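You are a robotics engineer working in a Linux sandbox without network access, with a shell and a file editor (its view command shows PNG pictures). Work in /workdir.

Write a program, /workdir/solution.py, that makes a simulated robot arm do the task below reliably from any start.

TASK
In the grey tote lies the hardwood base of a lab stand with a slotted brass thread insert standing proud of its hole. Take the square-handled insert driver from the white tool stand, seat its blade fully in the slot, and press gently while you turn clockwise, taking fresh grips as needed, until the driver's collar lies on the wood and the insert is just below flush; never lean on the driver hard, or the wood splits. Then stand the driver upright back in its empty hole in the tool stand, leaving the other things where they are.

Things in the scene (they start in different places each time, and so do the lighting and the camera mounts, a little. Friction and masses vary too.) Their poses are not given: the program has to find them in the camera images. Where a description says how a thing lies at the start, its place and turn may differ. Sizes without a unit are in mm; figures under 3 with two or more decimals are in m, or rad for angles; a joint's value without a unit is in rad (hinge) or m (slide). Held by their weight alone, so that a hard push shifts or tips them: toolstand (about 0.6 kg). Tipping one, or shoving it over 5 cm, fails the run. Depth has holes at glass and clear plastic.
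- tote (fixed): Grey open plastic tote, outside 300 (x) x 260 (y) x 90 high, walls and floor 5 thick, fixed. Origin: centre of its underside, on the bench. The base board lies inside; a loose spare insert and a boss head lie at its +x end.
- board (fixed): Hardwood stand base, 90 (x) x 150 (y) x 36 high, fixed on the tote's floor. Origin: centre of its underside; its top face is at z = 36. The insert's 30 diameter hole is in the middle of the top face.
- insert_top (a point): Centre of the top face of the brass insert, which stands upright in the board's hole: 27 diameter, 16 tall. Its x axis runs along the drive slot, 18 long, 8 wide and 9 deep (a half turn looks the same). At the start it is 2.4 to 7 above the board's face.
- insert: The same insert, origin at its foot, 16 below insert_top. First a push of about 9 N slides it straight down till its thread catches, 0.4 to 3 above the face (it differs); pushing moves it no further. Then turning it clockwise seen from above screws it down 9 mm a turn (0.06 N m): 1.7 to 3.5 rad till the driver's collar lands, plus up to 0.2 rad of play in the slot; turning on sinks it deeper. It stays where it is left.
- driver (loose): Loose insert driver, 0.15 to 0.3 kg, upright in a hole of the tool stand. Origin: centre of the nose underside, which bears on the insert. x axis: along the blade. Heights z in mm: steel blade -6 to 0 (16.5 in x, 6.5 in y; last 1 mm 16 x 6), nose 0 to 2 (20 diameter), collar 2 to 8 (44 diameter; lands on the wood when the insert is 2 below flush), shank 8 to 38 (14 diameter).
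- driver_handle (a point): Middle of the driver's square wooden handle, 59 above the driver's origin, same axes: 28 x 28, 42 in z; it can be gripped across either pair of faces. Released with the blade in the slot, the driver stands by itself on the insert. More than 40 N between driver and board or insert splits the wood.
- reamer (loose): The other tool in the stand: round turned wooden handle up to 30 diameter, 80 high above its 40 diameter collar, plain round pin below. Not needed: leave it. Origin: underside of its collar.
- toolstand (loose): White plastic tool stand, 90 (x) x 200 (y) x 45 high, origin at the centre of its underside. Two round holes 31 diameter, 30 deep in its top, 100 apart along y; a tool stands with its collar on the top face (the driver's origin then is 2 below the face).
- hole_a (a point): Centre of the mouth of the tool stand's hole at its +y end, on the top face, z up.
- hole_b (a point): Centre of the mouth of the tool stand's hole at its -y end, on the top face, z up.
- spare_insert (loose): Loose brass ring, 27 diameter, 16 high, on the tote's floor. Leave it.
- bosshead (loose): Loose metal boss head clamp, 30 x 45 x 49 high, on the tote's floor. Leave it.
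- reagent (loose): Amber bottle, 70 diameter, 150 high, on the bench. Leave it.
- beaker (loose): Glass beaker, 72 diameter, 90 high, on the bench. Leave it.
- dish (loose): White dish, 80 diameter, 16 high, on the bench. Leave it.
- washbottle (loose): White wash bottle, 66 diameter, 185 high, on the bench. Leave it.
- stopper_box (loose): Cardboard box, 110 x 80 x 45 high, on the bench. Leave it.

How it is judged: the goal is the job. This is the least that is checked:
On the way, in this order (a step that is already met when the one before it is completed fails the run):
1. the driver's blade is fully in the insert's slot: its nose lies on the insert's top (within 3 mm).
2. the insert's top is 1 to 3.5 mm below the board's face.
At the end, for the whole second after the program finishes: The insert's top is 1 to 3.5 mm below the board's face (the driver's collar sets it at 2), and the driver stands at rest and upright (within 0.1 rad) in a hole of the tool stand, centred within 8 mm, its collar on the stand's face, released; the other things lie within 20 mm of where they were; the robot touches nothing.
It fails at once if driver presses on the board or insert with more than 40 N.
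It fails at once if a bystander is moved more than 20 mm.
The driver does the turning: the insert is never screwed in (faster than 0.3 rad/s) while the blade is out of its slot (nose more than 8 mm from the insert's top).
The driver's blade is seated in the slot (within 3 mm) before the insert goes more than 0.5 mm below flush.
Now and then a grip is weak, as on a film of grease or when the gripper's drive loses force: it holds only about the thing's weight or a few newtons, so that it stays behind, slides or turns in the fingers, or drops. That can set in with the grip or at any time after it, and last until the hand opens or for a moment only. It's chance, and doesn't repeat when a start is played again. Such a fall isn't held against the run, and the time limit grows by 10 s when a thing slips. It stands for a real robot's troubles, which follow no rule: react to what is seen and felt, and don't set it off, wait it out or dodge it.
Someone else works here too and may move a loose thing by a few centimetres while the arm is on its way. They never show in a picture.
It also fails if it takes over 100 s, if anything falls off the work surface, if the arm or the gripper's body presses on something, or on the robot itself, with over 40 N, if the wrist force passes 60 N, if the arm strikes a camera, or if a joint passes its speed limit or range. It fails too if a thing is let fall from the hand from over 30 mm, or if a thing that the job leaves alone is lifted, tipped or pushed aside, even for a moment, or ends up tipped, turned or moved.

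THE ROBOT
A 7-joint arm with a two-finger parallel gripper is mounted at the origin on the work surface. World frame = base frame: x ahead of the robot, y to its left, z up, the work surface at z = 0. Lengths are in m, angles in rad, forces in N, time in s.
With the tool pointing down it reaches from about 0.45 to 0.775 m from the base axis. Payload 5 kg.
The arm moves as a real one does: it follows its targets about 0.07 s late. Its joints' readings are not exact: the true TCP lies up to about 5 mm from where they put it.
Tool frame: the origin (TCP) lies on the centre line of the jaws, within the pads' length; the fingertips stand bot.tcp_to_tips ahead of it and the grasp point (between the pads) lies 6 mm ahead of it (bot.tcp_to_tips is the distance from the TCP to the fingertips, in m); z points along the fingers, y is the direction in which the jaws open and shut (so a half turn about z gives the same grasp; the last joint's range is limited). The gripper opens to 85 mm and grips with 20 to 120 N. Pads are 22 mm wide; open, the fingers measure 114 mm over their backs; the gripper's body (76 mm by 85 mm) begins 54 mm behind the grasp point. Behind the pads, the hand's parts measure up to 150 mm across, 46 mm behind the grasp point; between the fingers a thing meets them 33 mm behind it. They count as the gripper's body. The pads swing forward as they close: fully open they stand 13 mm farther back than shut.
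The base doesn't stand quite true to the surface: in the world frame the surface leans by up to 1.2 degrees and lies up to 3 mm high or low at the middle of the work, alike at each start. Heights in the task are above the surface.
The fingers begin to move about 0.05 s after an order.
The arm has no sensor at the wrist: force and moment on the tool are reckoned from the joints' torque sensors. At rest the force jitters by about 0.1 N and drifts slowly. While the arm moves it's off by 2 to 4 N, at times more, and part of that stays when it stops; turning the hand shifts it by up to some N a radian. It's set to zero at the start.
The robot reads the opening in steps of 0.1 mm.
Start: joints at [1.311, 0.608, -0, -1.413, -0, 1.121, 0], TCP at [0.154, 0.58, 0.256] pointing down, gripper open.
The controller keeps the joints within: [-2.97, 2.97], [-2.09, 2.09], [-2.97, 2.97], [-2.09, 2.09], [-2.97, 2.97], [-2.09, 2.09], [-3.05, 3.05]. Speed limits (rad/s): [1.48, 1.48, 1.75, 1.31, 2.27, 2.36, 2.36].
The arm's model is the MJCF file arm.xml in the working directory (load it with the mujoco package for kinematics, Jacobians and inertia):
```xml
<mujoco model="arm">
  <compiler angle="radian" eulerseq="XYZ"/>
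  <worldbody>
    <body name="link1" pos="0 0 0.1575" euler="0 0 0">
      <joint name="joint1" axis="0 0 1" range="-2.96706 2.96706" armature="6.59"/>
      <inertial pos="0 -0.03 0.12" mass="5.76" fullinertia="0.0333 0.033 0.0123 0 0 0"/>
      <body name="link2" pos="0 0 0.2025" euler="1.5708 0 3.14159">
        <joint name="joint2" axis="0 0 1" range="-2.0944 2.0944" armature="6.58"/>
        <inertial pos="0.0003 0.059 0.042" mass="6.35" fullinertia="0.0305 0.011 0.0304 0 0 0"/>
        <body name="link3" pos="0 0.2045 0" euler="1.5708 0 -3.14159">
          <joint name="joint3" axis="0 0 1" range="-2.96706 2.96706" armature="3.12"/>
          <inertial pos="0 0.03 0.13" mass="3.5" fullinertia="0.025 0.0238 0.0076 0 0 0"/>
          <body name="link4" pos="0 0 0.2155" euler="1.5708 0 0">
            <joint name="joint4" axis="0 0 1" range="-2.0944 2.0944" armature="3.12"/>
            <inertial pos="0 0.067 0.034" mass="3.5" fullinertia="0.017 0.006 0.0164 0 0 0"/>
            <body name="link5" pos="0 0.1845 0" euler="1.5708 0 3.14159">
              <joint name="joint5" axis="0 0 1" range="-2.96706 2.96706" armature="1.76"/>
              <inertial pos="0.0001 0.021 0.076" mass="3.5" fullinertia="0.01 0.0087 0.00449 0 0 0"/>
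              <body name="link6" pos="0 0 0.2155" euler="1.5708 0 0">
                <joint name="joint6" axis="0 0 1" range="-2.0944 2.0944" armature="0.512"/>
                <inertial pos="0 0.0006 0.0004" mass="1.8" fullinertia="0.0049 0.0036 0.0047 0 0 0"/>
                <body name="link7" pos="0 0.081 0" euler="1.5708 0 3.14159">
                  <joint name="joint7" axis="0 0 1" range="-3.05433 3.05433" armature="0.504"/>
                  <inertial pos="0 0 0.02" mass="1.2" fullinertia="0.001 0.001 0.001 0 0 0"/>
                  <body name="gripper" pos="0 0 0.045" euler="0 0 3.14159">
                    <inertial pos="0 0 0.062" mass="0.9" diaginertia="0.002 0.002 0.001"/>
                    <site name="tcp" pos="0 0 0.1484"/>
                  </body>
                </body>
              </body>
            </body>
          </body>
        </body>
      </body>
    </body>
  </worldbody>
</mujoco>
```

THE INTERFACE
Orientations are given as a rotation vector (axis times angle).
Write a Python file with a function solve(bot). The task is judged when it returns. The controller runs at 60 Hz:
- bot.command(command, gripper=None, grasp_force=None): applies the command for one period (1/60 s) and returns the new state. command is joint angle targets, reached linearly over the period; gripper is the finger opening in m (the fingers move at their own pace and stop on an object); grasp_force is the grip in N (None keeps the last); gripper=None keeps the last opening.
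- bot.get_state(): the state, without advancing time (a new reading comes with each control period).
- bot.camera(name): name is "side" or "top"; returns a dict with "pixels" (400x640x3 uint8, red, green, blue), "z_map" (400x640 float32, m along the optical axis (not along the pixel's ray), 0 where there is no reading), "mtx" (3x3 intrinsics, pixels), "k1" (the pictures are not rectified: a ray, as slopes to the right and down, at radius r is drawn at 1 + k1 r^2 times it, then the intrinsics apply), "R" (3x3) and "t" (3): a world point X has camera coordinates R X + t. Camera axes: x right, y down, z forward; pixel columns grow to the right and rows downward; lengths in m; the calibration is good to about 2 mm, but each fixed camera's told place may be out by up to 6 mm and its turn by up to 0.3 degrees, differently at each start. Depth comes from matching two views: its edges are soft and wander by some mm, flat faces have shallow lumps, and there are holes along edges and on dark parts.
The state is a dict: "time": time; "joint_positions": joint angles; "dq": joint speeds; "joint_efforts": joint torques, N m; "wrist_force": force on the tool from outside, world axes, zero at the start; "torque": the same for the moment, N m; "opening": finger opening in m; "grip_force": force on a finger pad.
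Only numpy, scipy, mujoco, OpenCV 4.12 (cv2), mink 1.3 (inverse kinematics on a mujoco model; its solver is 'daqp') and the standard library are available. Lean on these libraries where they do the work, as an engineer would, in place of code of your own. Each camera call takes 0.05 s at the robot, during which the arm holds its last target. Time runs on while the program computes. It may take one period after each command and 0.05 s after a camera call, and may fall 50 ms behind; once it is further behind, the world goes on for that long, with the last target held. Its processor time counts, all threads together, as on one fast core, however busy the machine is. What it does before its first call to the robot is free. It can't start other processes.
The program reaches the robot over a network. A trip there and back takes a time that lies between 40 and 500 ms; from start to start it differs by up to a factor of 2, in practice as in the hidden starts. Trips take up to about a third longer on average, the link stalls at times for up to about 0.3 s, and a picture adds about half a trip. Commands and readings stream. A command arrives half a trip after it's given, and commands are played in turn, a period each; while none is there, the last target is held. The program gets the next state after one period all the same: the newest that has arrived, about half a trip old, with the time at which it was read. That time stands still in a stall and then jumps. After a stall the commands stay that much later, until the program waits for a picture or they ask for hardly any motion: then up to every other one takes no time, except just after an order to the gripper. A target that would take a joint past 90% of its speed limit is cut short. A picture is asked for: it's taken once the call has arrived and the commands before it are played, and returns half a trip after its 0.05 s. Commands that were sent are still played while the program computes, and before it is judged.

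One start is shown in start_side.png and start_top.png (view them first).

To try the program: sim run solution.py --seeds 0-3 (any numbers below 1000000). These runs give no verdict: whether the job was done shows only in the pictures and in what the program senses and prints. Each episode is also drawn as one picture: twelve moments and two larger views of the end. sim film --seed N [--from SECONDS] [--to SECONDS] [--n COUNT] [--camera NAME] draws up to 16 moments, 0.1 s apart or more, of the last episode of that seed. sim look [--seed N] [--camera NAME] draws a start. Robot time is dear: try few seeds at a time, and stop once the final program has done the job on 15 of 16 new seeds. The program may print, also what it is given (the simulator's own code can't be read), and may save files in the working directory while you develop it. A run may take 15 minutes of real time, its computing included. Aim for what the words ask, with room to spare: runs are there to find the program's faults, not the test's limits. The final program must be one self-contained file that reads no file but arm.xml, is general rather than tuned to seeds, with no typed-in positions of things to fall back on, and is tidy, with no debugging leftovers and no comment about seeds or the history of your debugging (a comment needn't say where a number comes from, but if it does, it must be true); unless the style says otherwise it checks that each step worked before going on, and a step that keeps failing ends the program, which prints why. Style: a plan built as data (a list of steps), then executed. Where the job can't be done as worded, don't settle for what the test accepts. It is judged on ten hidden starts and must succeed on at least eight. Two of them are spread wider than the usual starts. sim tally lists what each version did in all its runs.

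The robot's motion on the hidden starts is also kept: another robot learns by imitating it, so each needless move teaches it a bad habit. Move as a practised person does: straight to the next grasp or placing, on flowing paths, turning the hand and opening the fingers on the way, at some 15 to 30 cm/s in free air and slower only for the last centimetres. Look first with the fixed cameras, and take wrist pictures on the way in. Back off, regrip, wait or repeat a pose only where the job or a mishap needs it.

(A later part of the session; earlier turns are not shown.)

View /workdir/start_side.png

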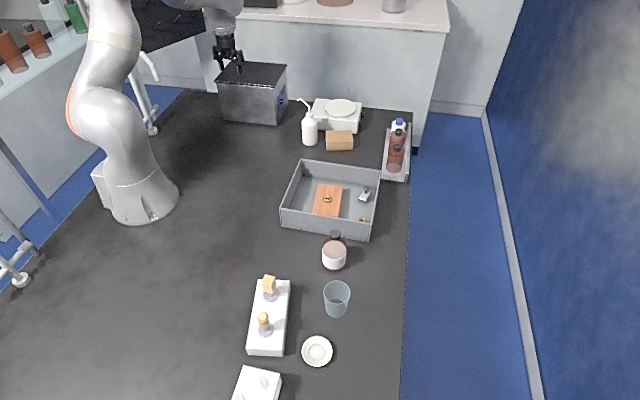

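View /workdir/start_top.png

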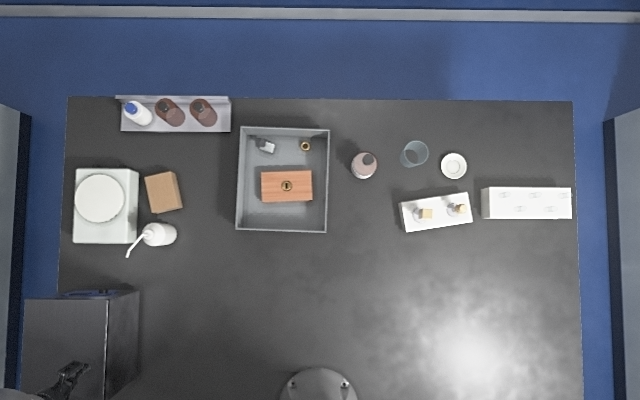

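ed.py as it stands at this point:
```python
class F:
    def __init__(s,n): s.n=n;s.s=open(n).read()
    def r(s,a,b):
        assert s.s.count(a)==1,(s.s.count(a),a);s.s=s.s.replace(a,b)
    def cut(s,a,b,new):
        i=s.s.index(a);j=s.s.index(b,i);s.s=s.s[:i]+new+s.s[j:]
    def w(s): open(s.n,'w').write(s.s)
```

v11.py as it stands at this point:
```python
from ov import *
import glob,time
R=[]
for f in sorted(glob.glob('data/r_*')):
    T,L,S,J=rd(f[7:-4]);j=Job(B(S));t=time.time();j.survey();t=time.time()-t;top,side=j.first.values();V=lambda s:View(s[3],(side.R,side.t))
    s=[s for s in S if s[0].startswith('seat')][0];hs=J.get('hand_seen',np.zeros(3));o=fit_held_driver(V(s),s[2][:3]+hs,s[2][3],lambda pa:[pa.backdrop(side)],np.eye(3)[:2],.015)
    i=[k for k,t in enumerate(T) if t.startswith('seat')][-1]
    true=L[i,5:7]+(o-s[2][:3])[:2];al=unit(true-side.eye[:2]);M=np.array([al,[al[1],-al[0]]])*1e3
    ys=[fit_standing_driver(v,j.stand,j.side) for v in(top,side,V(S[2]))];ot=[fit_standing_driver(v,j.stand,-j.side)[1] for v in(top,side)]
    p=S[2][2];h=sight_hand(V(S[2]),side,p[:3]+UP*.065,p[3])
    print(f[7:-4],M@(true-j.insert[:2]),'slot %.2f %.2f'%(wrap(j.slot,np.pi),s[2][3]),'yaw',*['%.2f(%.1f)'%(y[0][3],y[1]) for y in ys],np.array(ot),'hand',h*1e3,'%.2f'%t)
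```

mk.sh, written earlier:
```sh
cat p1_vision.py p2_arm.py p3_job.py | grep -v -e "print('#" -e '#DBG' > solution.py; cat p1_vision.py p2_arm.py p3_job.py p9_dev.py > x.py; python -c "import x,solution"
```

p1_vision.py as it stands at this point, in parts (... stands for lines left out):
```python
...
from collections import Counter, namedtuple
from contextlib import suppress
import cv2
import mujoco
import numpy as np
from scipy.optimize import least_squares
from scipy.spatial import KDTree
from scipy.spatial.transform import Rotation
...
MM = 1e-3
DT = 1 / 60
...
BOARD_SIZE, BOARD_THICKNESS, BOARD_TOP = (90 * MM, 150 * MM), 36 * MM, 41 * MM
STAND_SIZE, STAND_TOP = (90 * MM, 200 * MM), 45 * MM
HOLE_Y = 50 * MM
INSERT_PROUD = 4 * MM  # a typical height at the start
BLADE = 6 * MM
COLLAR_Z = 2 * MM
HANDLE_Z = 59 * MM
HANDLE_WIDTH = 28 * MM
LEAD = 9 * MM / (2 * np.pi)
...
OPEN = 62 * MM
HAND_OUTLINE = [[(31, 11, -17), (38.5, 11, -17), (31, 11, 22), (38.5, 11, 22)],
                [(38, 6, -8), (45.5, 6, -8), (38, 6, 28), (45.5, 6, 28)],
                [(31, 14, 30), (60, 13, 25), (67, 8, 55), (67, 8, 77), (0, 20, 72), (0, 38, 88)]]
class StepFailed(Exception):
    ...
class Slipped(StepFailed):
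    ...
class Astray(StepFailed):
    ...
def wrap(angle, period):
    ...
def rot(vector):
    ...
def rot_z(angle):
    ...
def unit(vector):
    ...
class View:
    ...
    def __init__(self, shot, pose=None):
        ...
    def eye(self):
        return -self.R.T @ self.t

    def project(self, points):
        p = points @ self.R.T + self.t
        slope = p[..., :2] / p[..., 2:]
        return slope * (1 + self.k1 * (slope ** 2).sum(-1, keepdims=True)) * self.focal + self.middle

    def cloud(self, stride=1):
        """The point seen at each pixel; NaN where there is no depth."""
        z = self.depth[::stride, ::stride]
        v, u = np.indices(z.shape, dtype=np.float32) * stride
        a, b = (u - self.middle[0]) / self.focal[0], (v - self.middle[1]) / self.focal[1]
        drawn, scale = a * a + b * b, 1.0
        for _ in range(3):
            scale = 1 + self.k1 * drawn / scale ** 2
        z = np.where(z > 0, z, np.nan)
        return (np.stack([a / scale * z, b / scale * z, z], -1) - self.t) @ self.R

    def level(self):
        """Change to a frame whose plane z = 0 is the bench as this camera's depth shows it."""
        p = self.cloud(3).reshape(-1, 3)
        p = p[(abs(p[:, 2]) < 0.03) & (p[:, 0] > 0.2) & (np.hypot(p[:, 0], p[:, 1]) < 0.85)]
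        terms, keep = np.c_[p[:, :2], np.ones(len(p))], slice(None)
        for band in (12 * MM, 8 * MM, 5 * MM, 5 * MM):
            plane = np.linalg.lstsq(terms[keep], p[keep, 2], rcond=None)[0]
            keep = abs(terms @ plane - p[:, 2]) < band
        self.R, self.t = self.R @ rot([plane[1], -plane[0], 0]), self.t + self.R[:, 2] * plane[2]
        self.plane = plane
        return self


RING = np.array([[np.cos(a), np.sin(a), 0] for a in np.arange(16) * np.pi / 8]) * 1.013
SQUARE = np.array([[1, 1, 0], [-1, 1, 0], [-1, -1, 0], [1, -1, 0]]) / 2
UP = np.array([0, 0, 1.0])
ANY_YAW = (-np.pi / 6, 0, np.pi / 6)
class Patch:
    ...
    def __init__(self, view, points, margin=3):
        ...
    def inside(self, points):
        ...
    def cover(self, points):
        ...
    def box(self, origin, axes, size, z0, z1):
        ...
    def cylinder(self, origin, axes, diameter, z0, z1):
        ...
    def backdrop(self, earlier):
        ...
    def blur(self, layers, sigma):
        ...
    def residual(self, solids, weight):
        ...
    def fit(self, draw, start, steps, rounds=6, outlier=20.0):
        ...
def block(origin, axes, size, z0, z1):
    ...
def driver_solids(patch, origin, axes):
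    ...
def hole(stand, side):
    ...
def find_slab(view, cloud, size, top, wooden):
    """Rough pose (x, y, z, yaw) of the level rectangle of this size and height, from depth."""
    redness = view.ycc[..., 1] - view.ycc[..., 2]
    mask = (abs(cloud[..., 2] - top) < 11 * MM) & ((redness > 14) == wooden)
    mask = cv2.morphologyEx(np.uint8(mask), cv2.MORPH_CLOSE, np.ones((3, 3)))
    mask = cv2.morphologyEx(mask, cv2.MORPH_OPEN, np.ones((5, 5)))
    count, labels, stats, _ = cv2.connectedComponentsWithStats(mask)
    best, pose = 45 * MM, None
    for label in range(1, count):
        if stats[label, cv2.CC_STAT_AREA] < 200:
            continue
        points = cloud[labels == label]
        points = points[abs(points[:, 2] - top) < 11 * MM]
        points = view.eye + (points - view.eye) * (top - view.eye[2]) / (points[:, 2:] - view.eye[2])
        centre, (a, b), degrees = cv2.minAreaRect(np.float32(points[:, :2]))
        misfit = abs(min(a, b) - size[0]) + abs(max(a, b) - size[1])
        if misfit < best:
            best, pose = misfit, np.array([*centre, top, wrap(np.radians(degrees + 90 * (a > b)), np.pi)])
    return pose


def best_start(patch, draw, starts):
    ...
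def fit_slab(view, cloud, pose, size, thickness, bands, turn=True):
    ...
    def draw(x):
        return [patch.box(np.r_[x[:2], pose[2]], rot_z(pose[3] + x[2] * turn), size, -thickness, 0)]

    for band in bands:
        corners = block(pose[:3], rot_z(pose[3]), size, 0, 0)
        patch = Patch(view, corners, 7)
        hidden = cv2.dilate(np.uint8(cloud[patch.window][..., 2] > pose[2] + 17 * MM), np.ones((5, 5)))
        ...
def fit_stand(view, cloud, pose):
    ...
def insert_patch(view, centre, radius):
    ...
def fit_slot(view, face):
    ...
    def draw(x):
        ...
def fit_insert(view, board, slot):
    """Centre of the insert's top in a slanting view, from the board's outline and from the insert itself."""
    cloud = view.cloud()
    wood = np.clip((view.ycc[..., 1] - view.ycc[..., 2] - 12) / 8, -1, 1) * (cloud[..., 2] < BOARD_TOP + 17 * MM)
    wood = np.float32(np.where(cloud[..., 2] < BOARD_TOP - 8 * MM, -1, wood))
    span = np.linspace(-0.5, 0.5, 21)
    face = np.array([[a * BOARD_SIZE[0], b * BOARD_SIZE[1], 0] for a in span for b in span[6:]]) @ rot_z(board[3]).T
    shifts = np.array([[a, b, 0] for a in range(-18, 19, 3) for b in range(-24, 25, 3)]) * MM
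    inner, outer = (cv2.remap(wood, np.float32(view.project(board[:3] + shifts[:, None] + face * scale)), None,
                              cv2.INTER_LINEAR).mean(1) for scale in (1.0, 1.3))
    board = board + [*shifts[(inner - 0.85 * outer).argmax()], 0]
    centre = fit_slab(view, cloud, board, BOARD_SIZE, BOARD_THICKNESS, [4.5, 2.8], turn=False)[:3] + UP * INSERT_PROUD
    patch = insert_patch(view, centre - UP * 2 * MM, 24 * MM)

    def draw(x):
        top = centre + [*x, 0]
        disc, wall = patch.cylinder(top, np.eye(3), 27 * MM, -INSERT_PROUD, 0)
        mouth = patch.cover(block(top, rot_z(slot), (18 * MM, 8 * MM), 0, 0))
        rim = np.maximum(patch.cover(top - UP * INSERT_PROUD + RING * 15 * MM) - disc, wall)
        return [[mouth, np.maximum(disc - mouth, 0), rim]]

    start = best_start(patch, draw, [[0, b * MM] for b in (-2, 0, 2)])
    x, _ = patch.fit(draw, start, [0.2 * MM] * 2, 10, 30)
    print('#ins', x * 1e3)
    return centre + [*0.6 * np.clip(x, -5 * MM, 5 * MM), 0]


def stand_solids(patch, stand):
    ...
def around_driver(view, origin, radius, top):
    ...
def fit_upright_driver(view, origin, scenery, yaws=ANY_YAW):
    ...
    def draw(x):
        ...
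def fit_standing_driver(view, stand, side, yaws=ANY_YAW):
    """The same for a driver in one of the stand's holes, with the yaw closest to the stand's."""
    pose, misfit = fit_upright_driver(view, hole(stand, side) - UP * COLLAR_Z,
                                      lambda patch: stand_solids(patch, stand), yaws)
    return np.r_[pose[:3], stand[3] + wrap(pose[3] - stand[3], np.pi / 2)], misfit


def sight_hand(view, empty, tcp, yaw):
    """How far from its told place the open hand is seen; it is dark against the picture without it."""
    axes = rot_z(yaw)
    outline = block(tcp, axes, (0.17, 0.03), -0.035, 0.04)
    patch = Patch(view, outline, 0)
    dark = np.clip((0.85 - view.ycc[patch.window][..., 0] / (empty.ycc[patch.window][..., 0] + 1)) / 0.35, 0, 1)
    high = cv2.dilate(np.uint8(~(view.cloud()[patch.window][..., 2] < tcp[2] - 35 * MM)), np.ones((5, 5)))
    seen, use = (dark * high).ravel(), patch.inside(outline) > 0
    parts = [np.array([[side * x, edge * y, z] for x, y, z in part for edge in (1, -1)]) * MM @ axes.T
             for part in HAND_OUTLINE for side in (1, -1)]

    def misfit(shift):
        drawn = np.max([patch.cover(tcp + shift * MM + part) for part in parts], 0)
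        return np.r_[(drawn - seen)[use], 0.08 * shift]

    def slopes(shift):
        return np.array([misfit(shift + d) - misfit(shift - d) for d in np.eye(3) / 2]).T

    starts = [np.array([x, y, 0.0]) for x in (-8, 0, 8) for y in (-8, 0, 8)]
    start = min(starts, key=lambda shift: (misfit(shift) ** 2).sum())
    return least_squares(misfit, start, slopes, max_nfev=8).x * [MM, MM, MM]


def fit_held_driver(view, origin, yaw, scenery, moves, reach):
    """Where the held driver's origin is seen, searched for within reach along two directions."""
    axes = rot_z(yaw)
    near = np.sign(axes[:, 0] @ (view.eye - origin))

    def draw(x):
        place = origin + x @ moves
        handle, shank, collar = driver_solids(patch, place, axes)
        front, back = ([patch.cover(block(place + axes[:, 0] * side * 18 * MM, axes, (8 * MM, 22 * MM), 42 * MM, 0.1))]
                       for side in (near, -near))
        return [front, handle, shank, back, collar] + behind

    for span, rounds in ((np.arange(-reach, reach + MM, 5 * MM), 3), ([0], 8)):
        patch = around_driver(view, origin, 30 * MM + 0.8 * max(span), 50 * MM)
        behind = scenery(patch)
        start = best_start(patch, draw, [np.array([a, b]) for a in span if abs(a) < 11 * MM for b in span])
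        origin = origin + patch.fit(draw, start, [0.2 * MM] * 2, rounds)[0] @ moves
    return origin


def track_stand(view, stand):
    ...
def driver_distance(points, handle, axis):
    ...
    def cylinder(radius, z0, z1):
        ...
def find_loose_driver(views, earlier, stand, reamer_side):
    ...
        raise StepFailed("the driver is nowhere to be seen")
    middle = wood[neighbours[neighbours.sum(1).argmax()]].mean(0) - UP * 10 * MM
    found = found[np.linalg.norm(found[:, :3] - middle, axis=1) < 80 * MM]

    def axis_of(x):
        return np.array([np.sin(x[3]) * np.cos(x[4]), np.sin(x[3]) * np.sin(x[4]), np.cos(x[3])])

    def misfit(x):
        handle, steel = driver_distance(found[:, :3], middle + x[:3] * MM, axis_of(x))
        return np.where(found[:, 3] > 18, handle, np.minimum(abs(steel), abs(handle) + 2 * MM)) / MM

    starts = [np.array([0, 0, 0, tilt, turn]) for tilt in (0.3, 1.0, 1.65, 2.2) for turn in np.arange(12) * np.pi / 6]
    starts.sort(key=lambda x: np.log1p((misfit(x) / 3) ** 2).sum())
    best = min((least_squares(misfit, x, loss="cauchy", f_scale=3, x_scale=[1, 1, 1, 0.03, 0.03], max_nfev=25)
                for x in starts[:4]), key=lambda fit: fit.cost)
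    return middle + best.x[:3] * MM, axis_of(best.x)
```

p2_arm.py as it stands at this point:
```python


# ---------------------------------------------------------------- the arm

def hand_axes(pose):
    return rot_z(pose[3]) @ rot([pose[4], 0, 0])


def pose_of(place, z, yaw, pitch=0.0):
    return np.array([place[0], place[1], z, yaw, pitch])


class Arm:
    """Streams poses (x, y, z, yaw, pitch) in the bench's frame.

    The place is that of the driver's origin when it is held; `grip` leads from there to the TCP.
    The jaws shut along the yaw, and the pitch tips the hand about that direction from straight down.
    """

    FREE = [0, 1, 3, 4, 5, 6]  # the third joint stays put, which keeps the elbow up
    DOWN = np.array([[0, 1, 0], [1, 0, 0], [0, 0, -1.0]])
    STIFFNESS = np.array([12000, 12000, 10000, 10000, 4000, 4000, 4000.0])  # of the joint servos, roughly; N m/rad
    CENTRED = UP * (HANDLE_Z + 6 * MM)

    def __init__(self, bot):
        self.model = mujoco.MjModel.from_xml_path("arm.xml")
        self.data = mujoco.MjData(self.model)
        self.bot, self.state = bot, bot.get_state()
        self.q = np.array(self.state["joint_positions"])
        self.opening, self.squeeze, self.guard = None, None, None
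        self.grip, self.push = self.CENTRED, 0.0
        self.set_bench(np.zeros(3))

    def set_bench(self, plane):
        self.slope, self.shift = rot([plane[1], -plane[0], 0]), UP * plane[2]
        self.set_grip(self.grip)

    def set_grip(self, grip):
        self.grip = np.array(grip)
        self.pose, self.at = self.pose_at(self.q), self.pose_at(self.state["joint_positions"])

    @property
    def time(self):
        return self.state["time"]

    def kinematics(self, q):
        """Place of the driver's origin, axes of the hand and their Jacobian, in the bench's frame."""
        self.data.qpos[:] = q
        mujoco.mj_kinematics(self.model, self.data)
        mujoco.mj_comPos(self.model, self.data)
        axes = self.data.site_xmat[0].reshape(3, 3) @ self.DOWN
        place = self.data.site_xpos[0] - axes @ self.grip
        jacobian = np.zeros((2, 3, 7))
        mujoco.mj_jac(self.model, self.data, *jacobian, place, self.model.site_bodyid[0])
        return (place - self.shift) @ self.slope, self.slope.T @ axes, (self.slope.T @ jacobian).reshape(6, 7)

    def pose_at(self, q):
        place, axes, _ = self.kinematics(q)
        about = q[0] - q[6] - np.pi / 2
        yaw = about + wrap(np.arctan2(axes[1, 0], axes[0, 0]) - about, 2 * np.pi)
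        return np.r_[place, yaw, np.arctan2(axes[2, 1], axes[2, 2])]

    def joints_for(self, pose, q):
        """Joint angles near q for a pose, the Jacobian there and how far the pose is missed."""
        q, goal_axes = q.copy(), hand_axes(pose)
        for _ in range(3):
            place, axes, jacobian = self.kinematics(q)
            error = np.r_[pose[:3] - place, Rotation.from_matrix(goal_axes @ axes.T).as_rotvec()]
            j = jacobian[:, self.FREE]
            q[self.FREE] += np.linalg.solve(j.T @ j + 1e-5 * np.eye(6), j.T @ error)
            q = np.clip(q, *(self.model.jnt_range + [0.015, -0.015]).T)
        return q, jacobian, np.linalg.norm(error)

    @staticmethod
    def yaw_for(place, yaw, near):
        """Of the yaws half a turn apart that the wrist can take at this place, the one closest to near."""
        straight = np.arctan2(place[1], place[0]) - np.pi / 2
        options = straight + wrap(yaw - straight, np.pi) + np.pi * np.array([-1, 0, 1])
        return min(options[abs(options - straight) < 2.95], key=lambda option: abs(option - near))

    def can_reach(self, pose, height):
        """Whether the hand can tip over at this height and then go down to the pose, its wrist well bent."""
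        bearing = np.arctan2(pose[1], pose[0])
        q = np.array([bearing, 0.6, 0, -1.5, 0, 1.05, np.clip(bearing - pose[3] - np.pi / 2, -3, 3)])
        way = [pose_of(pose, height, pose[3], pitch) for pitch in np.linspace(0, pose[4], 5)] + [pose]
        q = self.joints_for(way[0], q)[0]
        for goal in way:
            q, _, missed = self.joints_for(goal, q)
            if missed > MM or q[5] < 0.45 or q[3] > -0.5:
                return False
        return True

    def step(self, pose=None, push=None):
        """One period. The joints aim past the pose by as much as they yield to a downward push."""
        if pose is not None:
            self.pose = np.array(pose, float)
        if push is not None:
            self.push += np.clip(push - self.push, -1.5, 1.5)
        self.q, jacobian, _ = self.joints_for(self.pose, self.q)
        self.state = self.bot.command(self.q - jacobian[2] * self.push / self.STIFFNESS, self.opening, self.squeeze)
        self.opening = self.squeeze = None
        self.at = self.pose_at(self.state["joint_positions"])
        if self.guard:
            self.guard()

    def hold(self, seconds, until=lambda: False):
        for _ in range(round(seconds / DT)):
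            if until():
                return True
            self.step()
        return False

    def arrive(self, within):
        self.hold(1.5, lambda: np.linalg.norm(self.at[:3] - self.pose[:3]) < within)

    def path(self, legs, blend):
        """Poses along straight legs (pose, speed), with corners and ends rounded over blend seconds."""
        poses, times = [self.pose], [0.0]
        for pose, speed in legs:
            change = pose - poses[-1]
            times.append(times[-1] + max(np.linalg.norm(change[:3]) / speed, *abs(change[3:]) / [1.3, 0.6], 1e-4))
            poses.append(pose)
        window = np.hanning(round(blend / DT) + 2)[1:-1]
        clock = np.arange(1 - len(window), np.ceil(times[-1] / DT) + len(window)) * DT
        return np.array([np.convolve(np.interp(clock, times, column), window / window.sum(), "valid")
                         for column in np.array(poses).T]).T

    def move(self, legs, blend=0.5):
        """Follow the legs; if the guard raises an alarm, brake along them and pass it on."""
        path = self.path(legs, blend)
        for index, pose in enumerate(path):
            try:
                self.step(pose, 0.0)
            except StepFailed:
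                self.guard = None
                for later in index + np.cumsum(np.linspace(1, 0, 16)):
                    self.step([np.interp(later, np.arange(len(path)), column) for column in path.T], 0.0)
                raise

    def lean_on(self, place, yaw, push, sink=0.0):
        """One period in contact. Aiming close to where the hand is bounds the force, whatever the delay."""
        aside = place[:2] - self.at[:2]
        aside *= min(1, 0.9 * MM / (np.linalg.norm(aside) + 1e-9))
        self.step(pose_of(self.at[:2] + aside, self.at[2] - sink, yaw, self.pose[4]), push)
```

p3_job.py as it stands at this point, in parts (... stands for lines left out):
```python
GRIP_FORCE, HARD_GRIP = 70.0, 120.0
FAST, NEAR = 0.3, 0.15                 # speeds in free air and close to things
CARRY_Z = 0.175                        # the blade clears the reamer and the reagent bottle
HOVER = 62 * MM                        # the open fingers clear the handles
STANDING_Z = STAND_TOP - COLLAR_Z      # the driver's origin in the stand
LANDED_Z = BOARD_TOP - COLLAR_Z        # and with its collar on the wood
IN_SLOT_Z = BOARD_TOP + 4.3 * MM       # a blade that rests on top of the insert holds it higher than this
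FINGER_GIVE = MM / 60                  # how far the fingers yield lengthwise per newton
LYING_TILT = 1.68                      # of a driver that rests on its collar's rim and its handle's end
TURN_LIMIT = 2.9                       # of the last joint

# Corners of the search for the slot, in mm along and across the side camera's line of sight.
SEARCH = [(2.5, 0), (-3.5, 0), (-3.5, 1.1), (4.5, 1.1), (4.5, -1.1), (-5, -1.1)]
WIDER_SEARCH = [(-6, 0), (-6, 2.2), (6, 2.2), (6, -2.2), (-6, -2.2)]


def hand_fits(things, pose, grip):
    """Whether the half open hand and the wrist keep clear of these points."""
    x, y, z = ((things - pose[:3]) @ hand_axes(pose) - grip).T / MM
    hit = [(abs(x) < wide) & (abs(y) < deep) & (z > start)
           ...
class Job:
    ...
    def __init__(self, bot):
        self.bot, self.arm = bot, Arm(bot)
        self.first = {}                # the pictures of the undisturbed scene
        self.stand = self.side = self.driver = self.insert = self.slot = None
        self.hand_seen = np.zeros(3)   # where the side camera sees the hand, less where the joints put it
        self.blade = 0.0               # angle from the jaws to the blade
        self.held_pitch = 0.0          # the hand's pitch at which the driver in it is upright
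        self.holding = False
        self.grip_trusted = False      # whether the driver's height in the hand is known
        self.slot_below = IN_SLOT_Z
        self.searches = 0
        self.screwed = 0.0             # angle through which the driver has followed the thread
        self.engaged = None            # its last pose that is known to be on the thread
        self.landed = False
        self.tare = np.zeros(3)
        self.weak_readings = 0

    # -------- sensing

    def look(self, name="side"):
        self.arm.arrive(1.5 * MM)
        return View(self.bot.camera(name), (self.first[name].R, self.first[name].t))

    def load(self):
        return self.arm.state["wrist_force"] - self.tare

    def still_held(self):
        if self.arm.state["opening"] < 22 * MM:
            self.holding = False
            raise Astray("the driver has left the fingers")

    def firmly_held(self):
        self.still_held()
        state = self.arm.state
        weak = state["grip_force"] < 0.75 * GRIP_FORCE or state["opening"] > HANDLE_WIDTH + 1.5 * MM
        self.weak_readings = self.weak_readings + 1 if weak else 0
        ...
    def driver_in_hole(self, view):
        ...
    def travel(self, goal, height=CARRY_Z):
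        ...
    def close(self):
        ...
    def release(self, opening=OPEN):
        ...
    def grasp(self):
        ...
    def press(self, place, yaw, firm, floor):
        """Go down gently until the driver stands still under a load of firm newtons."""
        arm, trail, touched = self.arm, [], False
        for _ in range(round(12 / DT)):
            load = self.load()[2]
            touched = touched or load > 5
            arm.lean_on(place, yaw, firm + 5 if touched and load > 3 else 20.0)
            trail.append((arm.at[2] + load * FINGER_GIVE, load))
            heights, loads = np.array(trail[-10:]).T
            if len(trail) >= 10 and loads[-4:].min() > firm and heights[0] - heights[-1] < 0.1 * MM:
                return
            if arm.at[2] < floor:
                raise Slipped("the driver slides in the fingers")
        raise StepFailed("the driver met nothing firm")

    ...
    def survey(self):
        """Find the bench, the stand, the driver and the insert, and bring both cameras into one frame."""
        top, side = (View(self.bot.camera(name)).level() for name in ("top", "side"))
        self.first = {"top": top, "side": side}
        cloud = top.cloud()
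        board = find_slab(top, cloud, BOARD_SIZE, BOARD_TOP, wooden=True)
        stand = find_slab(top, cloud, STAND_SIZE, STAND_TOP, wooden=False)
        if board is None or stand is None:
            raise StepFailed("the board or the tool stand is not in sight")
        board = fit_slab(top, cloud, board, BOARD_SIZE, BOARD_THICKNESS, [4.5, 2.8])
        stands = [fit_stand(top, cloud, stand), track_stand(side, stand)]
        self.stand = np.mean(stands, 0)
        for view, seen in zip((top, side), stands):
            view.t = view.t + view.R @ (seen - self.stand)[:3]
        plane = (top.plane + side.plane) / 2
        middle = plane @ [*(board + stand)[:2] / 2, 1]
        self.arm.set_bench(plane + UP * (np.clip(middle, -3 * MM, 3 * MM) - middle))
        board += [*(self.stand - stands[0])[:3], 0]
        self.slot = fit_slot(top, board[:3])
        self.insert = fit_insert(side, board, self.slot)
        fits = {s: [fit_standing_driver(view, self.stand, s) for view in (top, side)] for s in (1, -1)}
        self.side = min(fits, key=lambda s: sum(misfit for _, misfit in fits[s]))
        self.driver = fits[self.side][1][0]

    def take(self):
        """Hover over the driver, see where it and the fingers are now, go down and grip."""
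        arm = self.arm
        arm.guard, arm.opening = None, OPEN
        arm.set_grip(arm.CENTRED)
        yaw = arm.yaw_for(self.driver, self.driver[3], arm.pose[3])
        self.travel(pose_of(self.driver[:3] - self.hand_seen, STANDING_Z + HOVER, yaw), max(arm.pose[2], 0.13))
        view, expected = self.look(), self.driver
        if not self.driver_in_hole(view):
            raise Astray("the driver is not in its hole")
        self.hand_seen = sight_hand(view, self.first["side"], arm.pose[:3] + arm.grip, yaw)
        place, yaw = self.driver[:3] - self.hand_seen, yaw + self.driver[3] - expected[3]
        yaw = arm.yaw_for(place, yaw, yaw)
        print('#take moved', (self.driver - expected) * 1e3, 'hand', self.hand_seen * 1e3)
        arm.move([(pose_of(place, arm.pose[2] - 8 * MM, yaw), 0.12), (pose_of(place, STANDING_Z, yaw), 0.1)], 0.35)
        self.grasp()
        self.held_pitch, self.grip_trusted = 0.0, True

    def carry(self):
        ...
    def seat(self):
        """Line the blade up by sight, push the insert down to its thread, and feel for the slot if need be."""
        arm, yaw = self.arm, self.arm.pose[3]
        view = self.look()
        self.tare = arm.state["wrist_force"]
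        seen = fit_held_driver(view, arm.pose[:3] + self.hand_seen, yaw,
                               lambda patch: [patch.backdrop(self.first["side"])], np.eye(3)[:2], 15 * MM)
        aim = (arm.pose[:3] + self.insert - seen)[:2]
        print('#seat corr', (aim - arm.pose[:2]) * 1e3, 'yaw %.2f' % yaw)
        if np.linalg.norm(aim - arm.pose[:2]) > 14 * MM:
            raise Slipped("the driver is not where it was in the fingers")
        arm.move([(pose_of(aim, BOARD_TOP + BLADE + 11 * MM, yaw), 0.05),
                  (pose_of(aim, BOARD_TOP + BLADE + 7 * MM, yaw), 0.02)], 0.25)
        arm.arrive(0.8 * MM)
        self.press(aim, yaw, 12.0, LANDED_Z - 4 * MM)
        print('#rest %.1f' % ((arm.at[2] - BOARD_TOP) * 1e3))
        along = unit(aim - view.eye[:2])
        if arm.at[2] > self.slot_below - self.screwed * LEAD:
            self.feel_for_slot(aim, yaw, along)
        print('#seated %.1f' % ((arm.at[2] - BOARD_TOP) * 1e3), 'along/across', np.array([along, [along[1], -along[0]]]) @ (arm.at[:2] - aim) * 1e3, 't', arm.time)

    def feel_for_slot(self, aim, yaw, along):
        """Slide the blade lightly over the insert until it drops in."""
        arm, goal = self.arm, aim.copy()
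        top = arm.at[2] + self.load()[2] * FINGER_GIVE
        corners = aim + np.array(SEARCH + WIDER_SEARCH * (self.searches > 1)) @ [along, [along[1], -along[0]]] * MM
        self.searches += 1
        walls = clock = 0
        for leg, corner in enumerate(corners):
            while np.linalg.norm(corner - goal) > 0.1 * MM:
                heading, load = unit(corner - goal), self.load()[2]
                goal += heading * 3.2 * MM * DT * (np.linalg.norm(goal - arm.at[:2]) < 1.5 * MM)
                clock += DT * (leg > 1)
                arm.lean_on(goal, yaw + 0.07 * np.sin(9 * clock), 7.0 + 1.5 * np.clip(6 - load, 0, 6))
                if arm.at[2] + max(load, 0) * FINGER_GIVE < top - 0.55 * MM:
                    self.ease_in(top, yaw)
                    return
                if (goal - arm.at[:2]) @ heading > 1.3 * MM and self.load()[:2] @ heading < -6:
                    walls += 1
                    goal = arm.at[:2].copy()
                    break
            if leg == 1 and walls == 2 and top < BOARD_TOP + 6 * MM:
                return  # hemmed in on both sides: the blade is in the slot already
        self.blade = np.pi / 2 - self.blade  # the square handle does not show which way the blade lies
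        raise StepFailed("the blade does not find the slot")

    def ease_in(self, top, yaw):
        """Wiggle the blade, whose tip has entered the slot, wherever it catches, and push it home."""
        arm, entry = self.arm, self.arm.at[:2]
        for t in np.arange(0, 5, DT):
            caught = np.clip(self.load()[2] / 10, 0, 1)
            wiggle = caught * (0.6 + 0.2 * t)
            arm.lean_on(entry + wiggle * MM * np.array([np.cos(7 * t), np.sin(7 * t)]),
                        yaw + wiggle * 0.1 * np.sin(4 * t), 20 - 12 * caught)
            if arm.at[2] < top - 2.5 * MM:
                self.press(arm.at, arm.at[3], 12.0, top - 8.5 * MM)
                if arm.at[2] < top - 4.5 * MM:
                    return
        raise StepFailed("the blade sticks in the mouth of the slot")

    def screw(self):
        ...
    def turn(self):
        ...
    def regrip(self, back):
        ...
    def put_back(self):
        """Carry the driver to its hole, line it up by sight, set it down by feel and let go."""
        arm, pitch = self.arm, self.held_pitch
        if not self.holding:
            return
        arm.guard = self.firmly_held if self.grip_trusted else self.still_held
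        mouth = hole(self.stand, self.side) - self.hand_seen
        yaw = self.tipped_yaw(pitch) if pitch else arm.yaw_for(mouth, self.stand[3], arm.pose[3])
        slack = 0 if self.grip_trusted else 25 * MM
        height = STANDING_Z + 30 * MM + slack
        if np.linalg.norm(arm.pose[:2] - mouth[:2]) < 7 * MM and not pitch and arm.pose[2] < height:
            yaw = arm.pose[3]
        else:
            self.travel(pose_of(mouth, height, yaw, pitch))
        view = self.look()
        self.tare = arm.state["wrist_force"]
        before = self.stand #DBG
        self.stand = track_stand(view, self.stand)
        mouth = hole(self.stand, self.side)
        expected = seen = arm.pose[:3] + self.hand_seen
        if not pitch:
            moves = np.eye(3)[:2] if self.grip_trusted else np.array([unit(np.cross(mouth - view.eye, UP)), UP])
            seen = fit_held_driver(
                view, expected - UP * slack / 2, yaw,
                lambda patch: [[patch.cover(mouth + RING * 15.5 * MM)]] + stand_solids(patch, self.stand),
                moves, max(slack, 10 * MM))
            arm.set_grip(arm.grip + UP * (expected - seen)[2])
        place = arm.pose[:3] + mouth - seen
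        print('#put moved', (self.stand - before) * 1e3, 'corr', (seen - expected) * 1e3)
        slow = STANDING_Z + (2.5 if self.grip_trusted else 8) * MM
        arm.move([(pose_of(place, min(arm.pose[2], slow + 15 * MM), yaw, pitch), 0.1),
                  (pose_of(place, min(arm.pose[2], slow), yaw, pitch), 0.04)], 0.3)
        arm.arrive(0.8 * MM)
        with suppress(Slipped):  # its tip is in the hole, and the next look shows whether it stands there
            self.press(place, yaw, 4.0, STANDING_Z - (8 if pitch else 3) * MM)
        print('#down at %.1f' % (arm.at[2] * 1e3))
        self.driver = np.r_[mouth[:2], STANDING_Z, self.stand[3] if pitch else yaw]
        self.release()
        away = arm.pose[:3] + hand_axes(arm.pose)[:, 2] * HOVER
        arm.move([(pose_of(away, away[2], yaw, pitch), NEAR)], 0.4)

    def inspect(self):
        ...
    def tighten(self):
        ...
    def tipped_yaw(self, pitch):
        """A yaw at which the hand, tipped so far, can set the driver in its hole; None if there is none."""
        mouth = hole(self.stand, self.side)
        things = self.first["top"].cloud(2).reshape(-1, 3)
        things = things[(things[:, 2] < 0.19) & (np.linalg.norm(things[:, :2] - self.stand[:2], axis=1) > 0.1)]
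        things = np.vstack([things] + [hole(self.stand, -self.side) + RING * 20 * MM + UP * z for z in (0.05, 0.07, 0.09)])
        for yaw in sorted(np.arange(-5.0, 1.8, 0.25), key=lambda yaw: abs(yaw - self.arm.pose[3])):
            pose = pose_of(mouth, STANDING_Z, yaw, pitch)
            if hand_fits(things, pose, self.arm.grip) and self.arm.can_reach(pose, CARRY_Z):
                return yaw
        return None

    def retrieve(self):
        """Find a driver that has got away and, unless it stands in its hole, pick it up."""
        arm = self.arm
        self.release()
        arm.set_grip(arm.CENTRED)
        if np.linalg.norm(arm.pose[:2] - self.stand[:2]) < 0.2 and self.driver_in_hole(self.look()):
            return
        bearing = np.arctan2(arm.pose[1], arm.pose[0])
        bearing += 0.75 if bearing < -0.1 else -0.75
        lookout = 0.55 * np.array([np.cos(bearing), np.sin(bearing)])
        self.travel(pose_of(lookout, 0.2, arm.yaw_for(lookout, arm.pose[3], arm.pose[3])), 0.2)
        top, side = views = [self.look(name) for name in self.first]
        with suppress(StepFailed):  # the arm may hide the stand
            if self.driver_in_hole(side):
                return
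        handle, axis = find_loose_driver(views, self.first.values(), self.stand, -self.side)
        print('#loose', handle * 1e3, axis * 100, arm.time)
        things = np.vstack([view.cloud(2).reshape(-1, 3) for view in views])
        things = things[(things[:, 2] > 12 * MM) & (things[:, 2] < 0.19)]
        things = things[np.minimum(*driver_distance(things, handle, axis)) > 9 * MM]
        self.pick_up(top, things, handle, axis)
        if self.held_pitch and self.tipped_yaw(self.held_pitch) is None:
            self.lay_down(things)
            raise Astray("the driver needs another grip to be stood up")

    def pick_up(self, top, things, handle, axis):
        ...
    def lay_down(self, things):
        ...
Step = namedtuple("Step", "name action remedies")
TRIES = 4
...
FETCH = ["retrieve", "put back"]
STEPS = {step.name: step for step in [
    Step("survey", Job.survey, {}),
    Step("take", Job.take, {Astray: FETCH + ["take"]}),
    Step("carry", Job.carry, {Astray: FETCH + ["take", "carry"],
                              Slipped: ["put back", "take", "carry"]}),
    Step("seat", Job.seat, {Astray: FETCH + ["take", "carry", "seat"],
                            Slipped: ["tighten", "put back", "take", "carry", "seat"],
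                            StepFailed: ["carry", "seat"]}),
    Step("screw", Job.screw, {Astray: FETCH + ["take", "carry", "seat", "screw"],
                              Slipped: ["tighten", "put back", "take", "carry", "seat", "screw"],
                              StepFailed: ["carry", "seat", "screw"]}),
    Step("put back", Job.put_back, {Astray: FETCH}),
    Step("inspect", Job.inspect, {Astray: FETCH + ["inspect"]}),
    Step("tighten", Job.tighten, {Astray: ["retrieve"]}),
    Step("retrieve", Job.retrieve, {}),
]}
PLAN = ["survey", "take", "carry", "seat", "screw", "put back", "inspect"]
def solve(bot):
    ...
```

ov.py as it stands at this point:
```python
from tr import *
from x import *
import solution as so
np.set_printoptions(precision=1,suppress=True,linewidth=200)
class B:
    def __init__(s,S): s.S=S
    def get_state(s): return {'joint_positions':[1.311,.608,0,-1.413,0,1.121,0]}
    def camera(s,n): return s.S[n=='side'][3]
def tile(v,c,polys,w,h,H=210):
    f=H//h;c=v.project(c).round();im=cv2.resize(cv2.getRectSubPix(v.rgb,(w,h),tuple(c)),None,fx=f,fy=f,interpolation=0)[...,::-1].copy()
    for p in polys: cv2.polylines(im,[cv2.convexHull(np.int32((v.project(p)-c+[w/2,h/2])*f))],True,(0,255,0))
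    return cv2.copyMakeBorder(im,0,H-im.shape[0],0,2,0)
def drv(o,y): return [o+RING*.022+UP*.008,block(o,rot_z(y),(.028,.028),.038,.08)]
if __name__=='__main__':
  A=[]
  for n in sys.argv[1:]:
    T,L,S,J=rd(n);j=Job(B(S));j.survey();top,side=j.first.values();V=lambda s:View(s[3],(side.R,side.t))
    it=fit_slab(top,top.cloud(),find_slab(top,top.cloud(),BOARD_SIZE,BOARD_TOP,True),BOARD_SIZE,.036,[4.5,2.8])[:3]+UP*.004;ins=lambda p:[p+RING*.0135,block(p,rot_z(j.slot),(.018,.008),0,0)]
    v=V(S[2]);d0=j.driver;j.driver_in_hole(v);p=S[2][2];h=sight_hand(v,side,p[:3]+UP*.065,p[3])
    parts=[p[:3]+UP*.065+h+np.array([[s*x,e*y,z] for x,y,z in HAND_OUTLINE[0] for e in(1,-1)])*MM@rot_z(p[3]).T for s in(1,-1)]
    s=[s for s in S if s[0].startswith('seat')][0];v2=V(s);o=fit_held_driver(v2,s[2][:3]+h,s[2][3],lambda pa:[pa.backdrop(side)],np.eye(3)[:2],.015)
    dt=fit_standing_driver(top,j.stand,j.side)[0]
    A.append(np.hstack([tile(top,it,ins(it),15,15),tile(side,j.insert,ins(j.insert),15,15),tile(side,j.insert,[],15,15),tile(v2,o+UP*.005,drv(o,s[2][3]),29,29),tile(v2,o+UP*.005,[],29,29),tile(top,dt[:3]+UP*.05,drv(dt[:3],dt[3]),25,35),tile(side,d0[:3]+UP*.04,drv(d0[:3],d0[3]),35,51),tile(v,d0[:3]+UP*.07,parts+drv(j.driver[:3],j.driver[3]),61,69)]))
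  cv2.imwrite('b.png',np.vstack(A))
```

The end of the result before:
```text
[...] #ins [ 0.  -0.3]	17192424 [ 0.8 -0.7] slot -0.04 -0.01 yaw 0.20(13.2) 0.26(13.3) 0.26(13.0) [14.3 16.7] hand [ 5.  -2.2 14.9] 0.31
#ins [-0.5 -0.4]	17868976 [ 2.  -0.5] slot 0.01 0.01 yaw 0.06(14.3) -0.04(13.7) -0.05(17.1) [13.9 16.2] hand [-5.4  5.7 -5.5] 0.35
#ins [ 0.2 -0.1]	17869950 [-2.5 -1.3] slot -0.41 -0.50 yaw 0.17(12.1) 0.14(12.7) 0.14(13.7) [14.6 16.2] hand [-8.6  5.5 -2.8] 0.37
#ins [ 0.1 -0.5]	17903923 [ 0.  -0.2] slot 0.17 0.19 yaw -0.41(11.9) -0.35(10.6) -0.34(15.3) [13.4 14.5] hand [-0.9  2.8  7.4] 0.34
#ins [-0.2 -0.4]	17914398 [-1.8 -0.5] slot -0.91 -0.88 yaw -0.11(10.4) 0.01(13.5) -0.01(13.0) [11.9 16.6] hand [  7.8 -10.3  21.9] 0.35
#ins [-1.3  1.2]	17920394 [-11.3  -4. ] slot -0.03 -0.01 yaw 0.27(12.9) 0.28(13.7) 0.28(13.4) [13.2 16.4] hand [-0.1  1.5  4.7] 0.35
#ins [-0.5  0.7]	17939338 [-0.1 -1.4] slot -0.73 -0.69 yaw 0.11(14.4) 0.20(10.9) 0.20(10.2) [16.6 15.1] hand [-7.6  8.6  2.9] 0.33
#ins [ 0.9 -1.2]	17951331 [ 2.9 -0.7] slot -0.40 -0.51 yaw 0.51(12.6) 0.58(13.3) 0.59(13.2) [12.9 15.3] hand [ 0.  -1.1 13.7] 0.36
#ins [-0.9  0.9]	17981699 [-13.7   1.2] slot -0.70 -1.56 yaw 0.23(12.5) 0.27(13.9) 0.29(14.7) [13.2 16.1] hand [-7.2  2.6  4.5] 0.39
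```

```bash
cd /workdir; export OMP_NUM_THREADS=1 OPENBLAS_NUM_THREADS=1; python - <<'E'
from ed import F
v=F('p1_vision.py')
v.cut("    def misfit(shift):","def fit_held_driver",'''    def misfit(x):
        return (np.max([patch.cover(tcp + x @ across + part) for part in parts], 0) - seen)[use]

    def slopes(x):
        return np.array([misfit(x + d) - misfit(x - d) for d in np.eye(2) / 2]).T

    starts = [np.array([a, b], float) for a in (-8, 0, 8) for b in (-8, 0, 8)]
    return least_squares(misfit, min(starts, key=lambda x: (misfit(x) ** 2).sum()), slopes, max_nfev=8).x @ across


''')
v.r('''for side in (1, -1)]

    def misfit''','''for side in (1, -1)]
    right = unit(np.cross(tcp - view.eye, UP))
    across = np.array([right, unit(np.cross(right, tcp - view.eye))]) * MM

    def misfit''')
v.r("def sight_hand",'''def handle_area(view, cloud, mouth):
    """Area of wood that is seen above a hole of the stand; the square handle shows more than the round one."""
    near = np.linalg.norm(cloud - (mouth + UP * 60 * MM), axis=-1) < 36 * MM
    near = cv2.dilate(np.uint8(near), np.ones((3, 3))) > 0
    wood = np.clip((view.ycc[..., 1] - view.ycc[..., 2] - 8) / 20, 0, 1)
    return wood[near].sum() * (np.linalg.norm(mouth - view.eye) / view.focal[0]) ** 2


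def sight_hand''')
v.w()
o=F('v11.py');o.r("    print(f[7","""    ar=np.array([handle_area(v,v.cloud(),hole(j.stand,j.side))/handle_area(v,v.cloud(),hole(j.stand,-j.side)) for v in(top,side)])
    l=L[T=='screw/turn'] if (T=='screw/turn').any() else L[T=='screw']
    if len(l):
        ab=l[:,7]+l[:,11]/6e4-LEAD*l[:,8];k=np.argmax(l[:,8]<l[0,8]-.8);print('true %.2f'%(l[0,8]-(ab[k:k+20].mean()-ab[:6].mean())/LEAD+.12),end=' ')
    print(ar,f[7""");o.w()
E
sh mk.sh; python v11.py | grep -v '#ins' | sed 's/yaw.*hand/hand/'
```

```text
true -0.77 [1.4 1.6] 16635619 [-0.7 -0.1] slot -0.75 -0.74 hand [-1.5  2.8  2.9] 0.44
true 0.13 [1.2 1.9] 16635656 [-1.   0.5] slot 0.11 0.12 hand [-3.   4.2  4.7] 0.42
true -0.61 [1.3 1.7] 17185966 [-0.  -0.7] slot -0.66 -0.76 hand [-3.3  1.4  2.5] 0.34
true -0.34 [1.2 1.4] 17188639 [ 0.5 -1. ] slot -0.32 -0.29 hand [-4.8  0.4  1.8] 0.36
true 0.36 [2.4 1.7] 17189381 [ 3.  -1.1] slot 0.32 0.33 hand [-6.   1.4  3.7] 0.35
true -0.05 [1.7 1.5] 17192424 [ 0.8 -0.7] slot -0.04 -0.01 hand [1.9 5.  2.4] 0.31
true 0.01 [1.6 1.7] 17868976 [ 2.  -0.5] slot 0.01 0.01 hand [-2.8  1.3  1.9] 0.34
true -0.39 [1.3 1.6] 17869950 [-2.5 -1.3] slot -0.41 -0.50 hand [-6.2  1.1  3.3] 0.38
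true 0.17 [1.8 1.6] 17903923 [ 0.  -0.2] slot 0.17 0.19 hand [-2.1  4.5  3.3] 0.36
true -0.83 [1.  1.8] 17914398 [-1.8 -0.5] slot -0.91 -0.88 hand [-1.   3.1  2.5] 0.37
[1.6 2. ] 17920394 [-11.3  -4. ] slot -0.03 -0.01 hand [-0.9  3.1  2.2] 0.37
true -0.74 [1.5 1.5] 17939338 [-0.1 -1.4] slot -0.73 -0.69 hand [-4.2  6.1  7. ] 0.37
true -0.54 [1.7 1.6] 17951331 [ 2.9 -0.7] slot -0.40 -0.51 hand [-3.9  3.9  3.7] 0.37
[1.  1.7] 17981699 [-13.7   1.2] slot -0.70 -1.56 hand [-7.1  2.1  5.5] 0.38
```

```bash
cd /workdir; export OMP_NUM_THREADS=1 OPENBLAS_NUM_THREADS=1; python - <<'E'
from ed import F
a=F('p2_arm.py')
a.s=a.s[:a.s.index('    def lean_on')]+'''    def lean_on(self, place, yaw, force, sink=0.0):
        """One period of pressing down with about this force, or of creeping down while nothing resists.

        The aim stays close to where the hand was last known to be, which bounds the force whatever the delay.
        """
        aside = place[:2] - self.at[:2]
        aside *= min(1, 1.3 * MM / (np.linalg.norm(aside) + 1e-9))
        borne = self.push + np.clip(np.clip(self.load[2], 0, force) - self.push, -0.7, 0.7)
        self.step(pose_of(self.at[:2] + aside, self.at[2] - sink - (force - borne) * self.give, yaw, self.pose[4]), borne)
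'''
a.r("        self.state = self.bot.command","        self.give = jacobian[2] ** 2 @ (1 / self.STIFFNESS)\n        self.state = self.bot.command")
a.r("        self.grip, self.push = self.CENTRED, 0.0\n","        self.grip, self.push, self.give, self.tare = self.CENTRED, 0.0, 0.0, np.zeros(3)\n")
a.r('''    def kinematics''','''    @property
    def load(self):
        return self.state["wrist_force"] - self.tare

    def zero_load(self):
        self.tare = np.array(self.state["wrist_force"])

    def kinematics''')
a.w()
j=F('p3_job.py')
j.cut("    def load(self)","    def still_held","")
j.r("        self.tare = np.zeros(3)\n","")
j.s=j.s.replace("self.load()","arm.load").replace('self.tare = arm.state["wrist_force"]','arm.zero_load()')
j.r("arm.pose[:3] + arm.grip, yaw)\n","arm.pose[:3] + arm.grip, yaw) * [1, 1, 0]\n")
j.cut("        fits = {s:","    def take",'''        self.side = max((1, -1), key=lambda s: handle_area(side, hole(self.stand, s)))
        self.driver, _ = fit_standing_driver(side, self.stand, self.side)

''')
j.cut("SEARCH = [","\n\n\n",'''SEARCH = [(3, 0), (-3.5, 0), (-3.5, -1.2), (4, -1.2), (4, 1.2), (-4, 1.2)]
WIDER_SEARCH = [(-7, 0.7), (-7, -0.7), (-4, -0.7), (-4, -2.4), (4, -2.4), (4, -0.7), (7, -0.7), (7, 0.7), (4, 0.7),
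                (4, 2.4), (-4, 2.4)]''')
j.r("WIDER_SEARCH * (self.searches > 1)","WIDER_SEARCH * (self.searches > 1)")
j.r("heading * 3.2 * MM * DT * (np.linalg.norm(goal - arm.at[:2]) < 1.5 * MM)","heading * 3.5 * MM * DT * (np.linalg.norm(goal - arm.at[:2]) < 1.5 * MM)")
j.r("clock += DT * (leg > 1)","clock += DT * (leg > 0)")
j.r("yaw + 0.07 * np.sin(9 * clock)","yaw + min(0.04 + 0.02 * clock, 0.12) * np.sin(9 * clock)")
j.cut("            wiggle = caught","            if arm.at[2] < top - 2.5",'''            wiggle = caught * min(1 + 0.4 * t, 2.2)
            arm.lean_on(entry + wiggle * MM * np.array([np.cos(4.5 * t), np.sin(4.5 * t)]),
                        yaw + wiggle * 0.06 * np.sin(7 * t), 20 - 11 * caught)
''')
j.r("self.ease_in(top, yaw)","self.ease_in(top, arm.at[3])")
j.r("np.clip(arm.load[2] / 10, 0, 1)","np.clip((arm.load[2] - 1.5) / 5, 0, 1)")
j.s=j.s.replace("cloud = top.cloud()\n        ","").replace("(top, cloud, ","(top, ").replace("view.cloud()","view.cloud").replace(".cloud(2).reshape",".cloud[::2, ::2].reshape")
j.w()
v=F('p1_vision.py')
v.cut("    def cloud(","        a, b = (u -",'''    @cached_property
    def points(self):
        """The point seen at each pixel, in the camera's frame; NaN where there is no depth."""
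        v, u = np.indices(self.depth.shape)
''')
v.cut("        z = np.where(z > 0","    def level",'''        z = np.where(self.depth > 0, self.depth, np.nan)
        return np.stack([a / scale * z, b / scale * z, z], -1)

    @property
    def cloud(self):
        return (self.points.reshape(-1, 3) @ self.R + self.eye).reshape(self.points.shape)

''')
v.r("self.cloud(3)","self.cloud[::3, ::3]")
v.r("suppress\n","suppress\nfrom functools import cached_property\n")
v.s=v.s.replace(".cloud()",".cloud").replace("(view, cloud, ","(view, ")
v.r("    redness = view","    cloud, redness = view.cloud, view")
v.r("np.uint8(cloud[patch.window]","np.uint8(view.cloud[patch.window]")
v.r("norm(cloud - (mouth","norm(view.cloud - (mouth")
v.w()
E
sed -i 's/top.cloud(),//g' ov.py; sh mk.sh; python ov.py 17981699 && sim run x.py --seeds 6,9,11,13 | grep -v drawn | tee out.txt
```

```text
#ins [-0.9  0.9]
seed 6: ran (27.4 s, 0.3 s of it while the program computed)
  peaks (forces smoothed over 0.04 s; joint_speed as a share of its limit): {'wrist_N': 16.31, 'joint_speed': 0.57}
  printed:
    #ins [-0.2 -0.4]
    #take moved [  0.4   0.5   0.  -14.9] hand [-1.   3.1  0. ]
    #seat corr [2.2 4.1] yaw -0.91
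    #rest 1.2
    #seated 1.2 along/across [-0.2  0.2] t 16.2417
    #screwed 1.87 z -1.4 [ 0.   1.2 65. ]
    #put moved [-0.  -0.   0.  -0.2] corr [-0.   0.8  0. ]
    #down at 43.2
    #final [-2.   0.7 -2. ]
    Done: the collar landed on the wood, and the driver stands in its hole.
    data/r_18901665.pkl
seed 9: ran (32.0 s, 0.34 s of it while the program computed)
  peaks (forces smoothed over 0.04 s; joint_speed as a share of its limit): {'wrist_N': 17.43, 'joint_speed': 0.59}
  printed:
    #ins [-1.3  1.2]
    #take moved [-0.1  0.2  0.  -4.8] hand [-0.9  3.1  0. ]
    #seat corr [3.9 0. ] yaw -0.03
    #rest 5.2
    #seated -0.7 along/across [4.2 0.1] t 20.8583
    #screwed 1.96 z -3.4 [ 0.   1.1 65. ]
    #put moved [0.  0.2 0.  0. ] corr [-0.1  1.5  0. ]
    #down at 43.3
    #final [-0.5  0.2 -2. ]
    Done: the collar landed on the wood, and the driver stands in its hole.
    data/r_18906239.pkl
seed 11: ran (24.9 s, 0.33 s of it while the program computed)
  peaks (forces smoothed over 0.04 s; joint_speed as a share of its limit): {'wrist_N': 15.68, 'joint_speed': 0.81}
  printed:
    #ins [-0.9  0.9]
    #take moved [ 0.3 -0.2  0.  20.5] hand [-7.3  2.3  0. ]
    #seat corr [0.1 0.5] yaw -0.70
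    #rest 1.4
    #seated 1.4 along/across [ 0.1 -0.1] t 13.9
    #screwed 2.10 z -1.6 [ 0.  -2.6 65. ]
    #put moved [ 0.3  0.   0.  -2.3] corr [ 0.3 -1.9  0. ]
    #down at 43.4
    #final [ 0.3 -0.9 -2. ]
    Done: the collar landed on the wood, and the driver stands in its hole.
    data/r_18900154.pkl
seed 13: ran (34.39 s, 0.33 s of it while the program computed)
  peaks (forces smoothed over 0.04 s; joint_speed as a share of its limit): {'wrist_N': 17.35, 'joint_speed': 0.59}
  printed:
    #ins [ 0.9 -1.2]
    #take moved [-0.1 -0.   0.   4.2] hand [-3.8  3.9  0. ]
    #seat corr [0.1 0.8] yaw -0.40
    #rest 6.9
    #seated 0.9 along/across [ 4.2 -0.1] t 21.2083
    #screwed 2.30 z -2.2 [ 0.  -1.5 65. ]
    #put moved [ 0.1  0.   0.  -0.8] corr [2.1 0.3 0. ]
    #down at 43.2
    #final [-0.2 -1.1 -2. ]
    Done: the collar landed on the wood, and the driver stands in its hole.
    data/r_18908952.pkl
4 run
```

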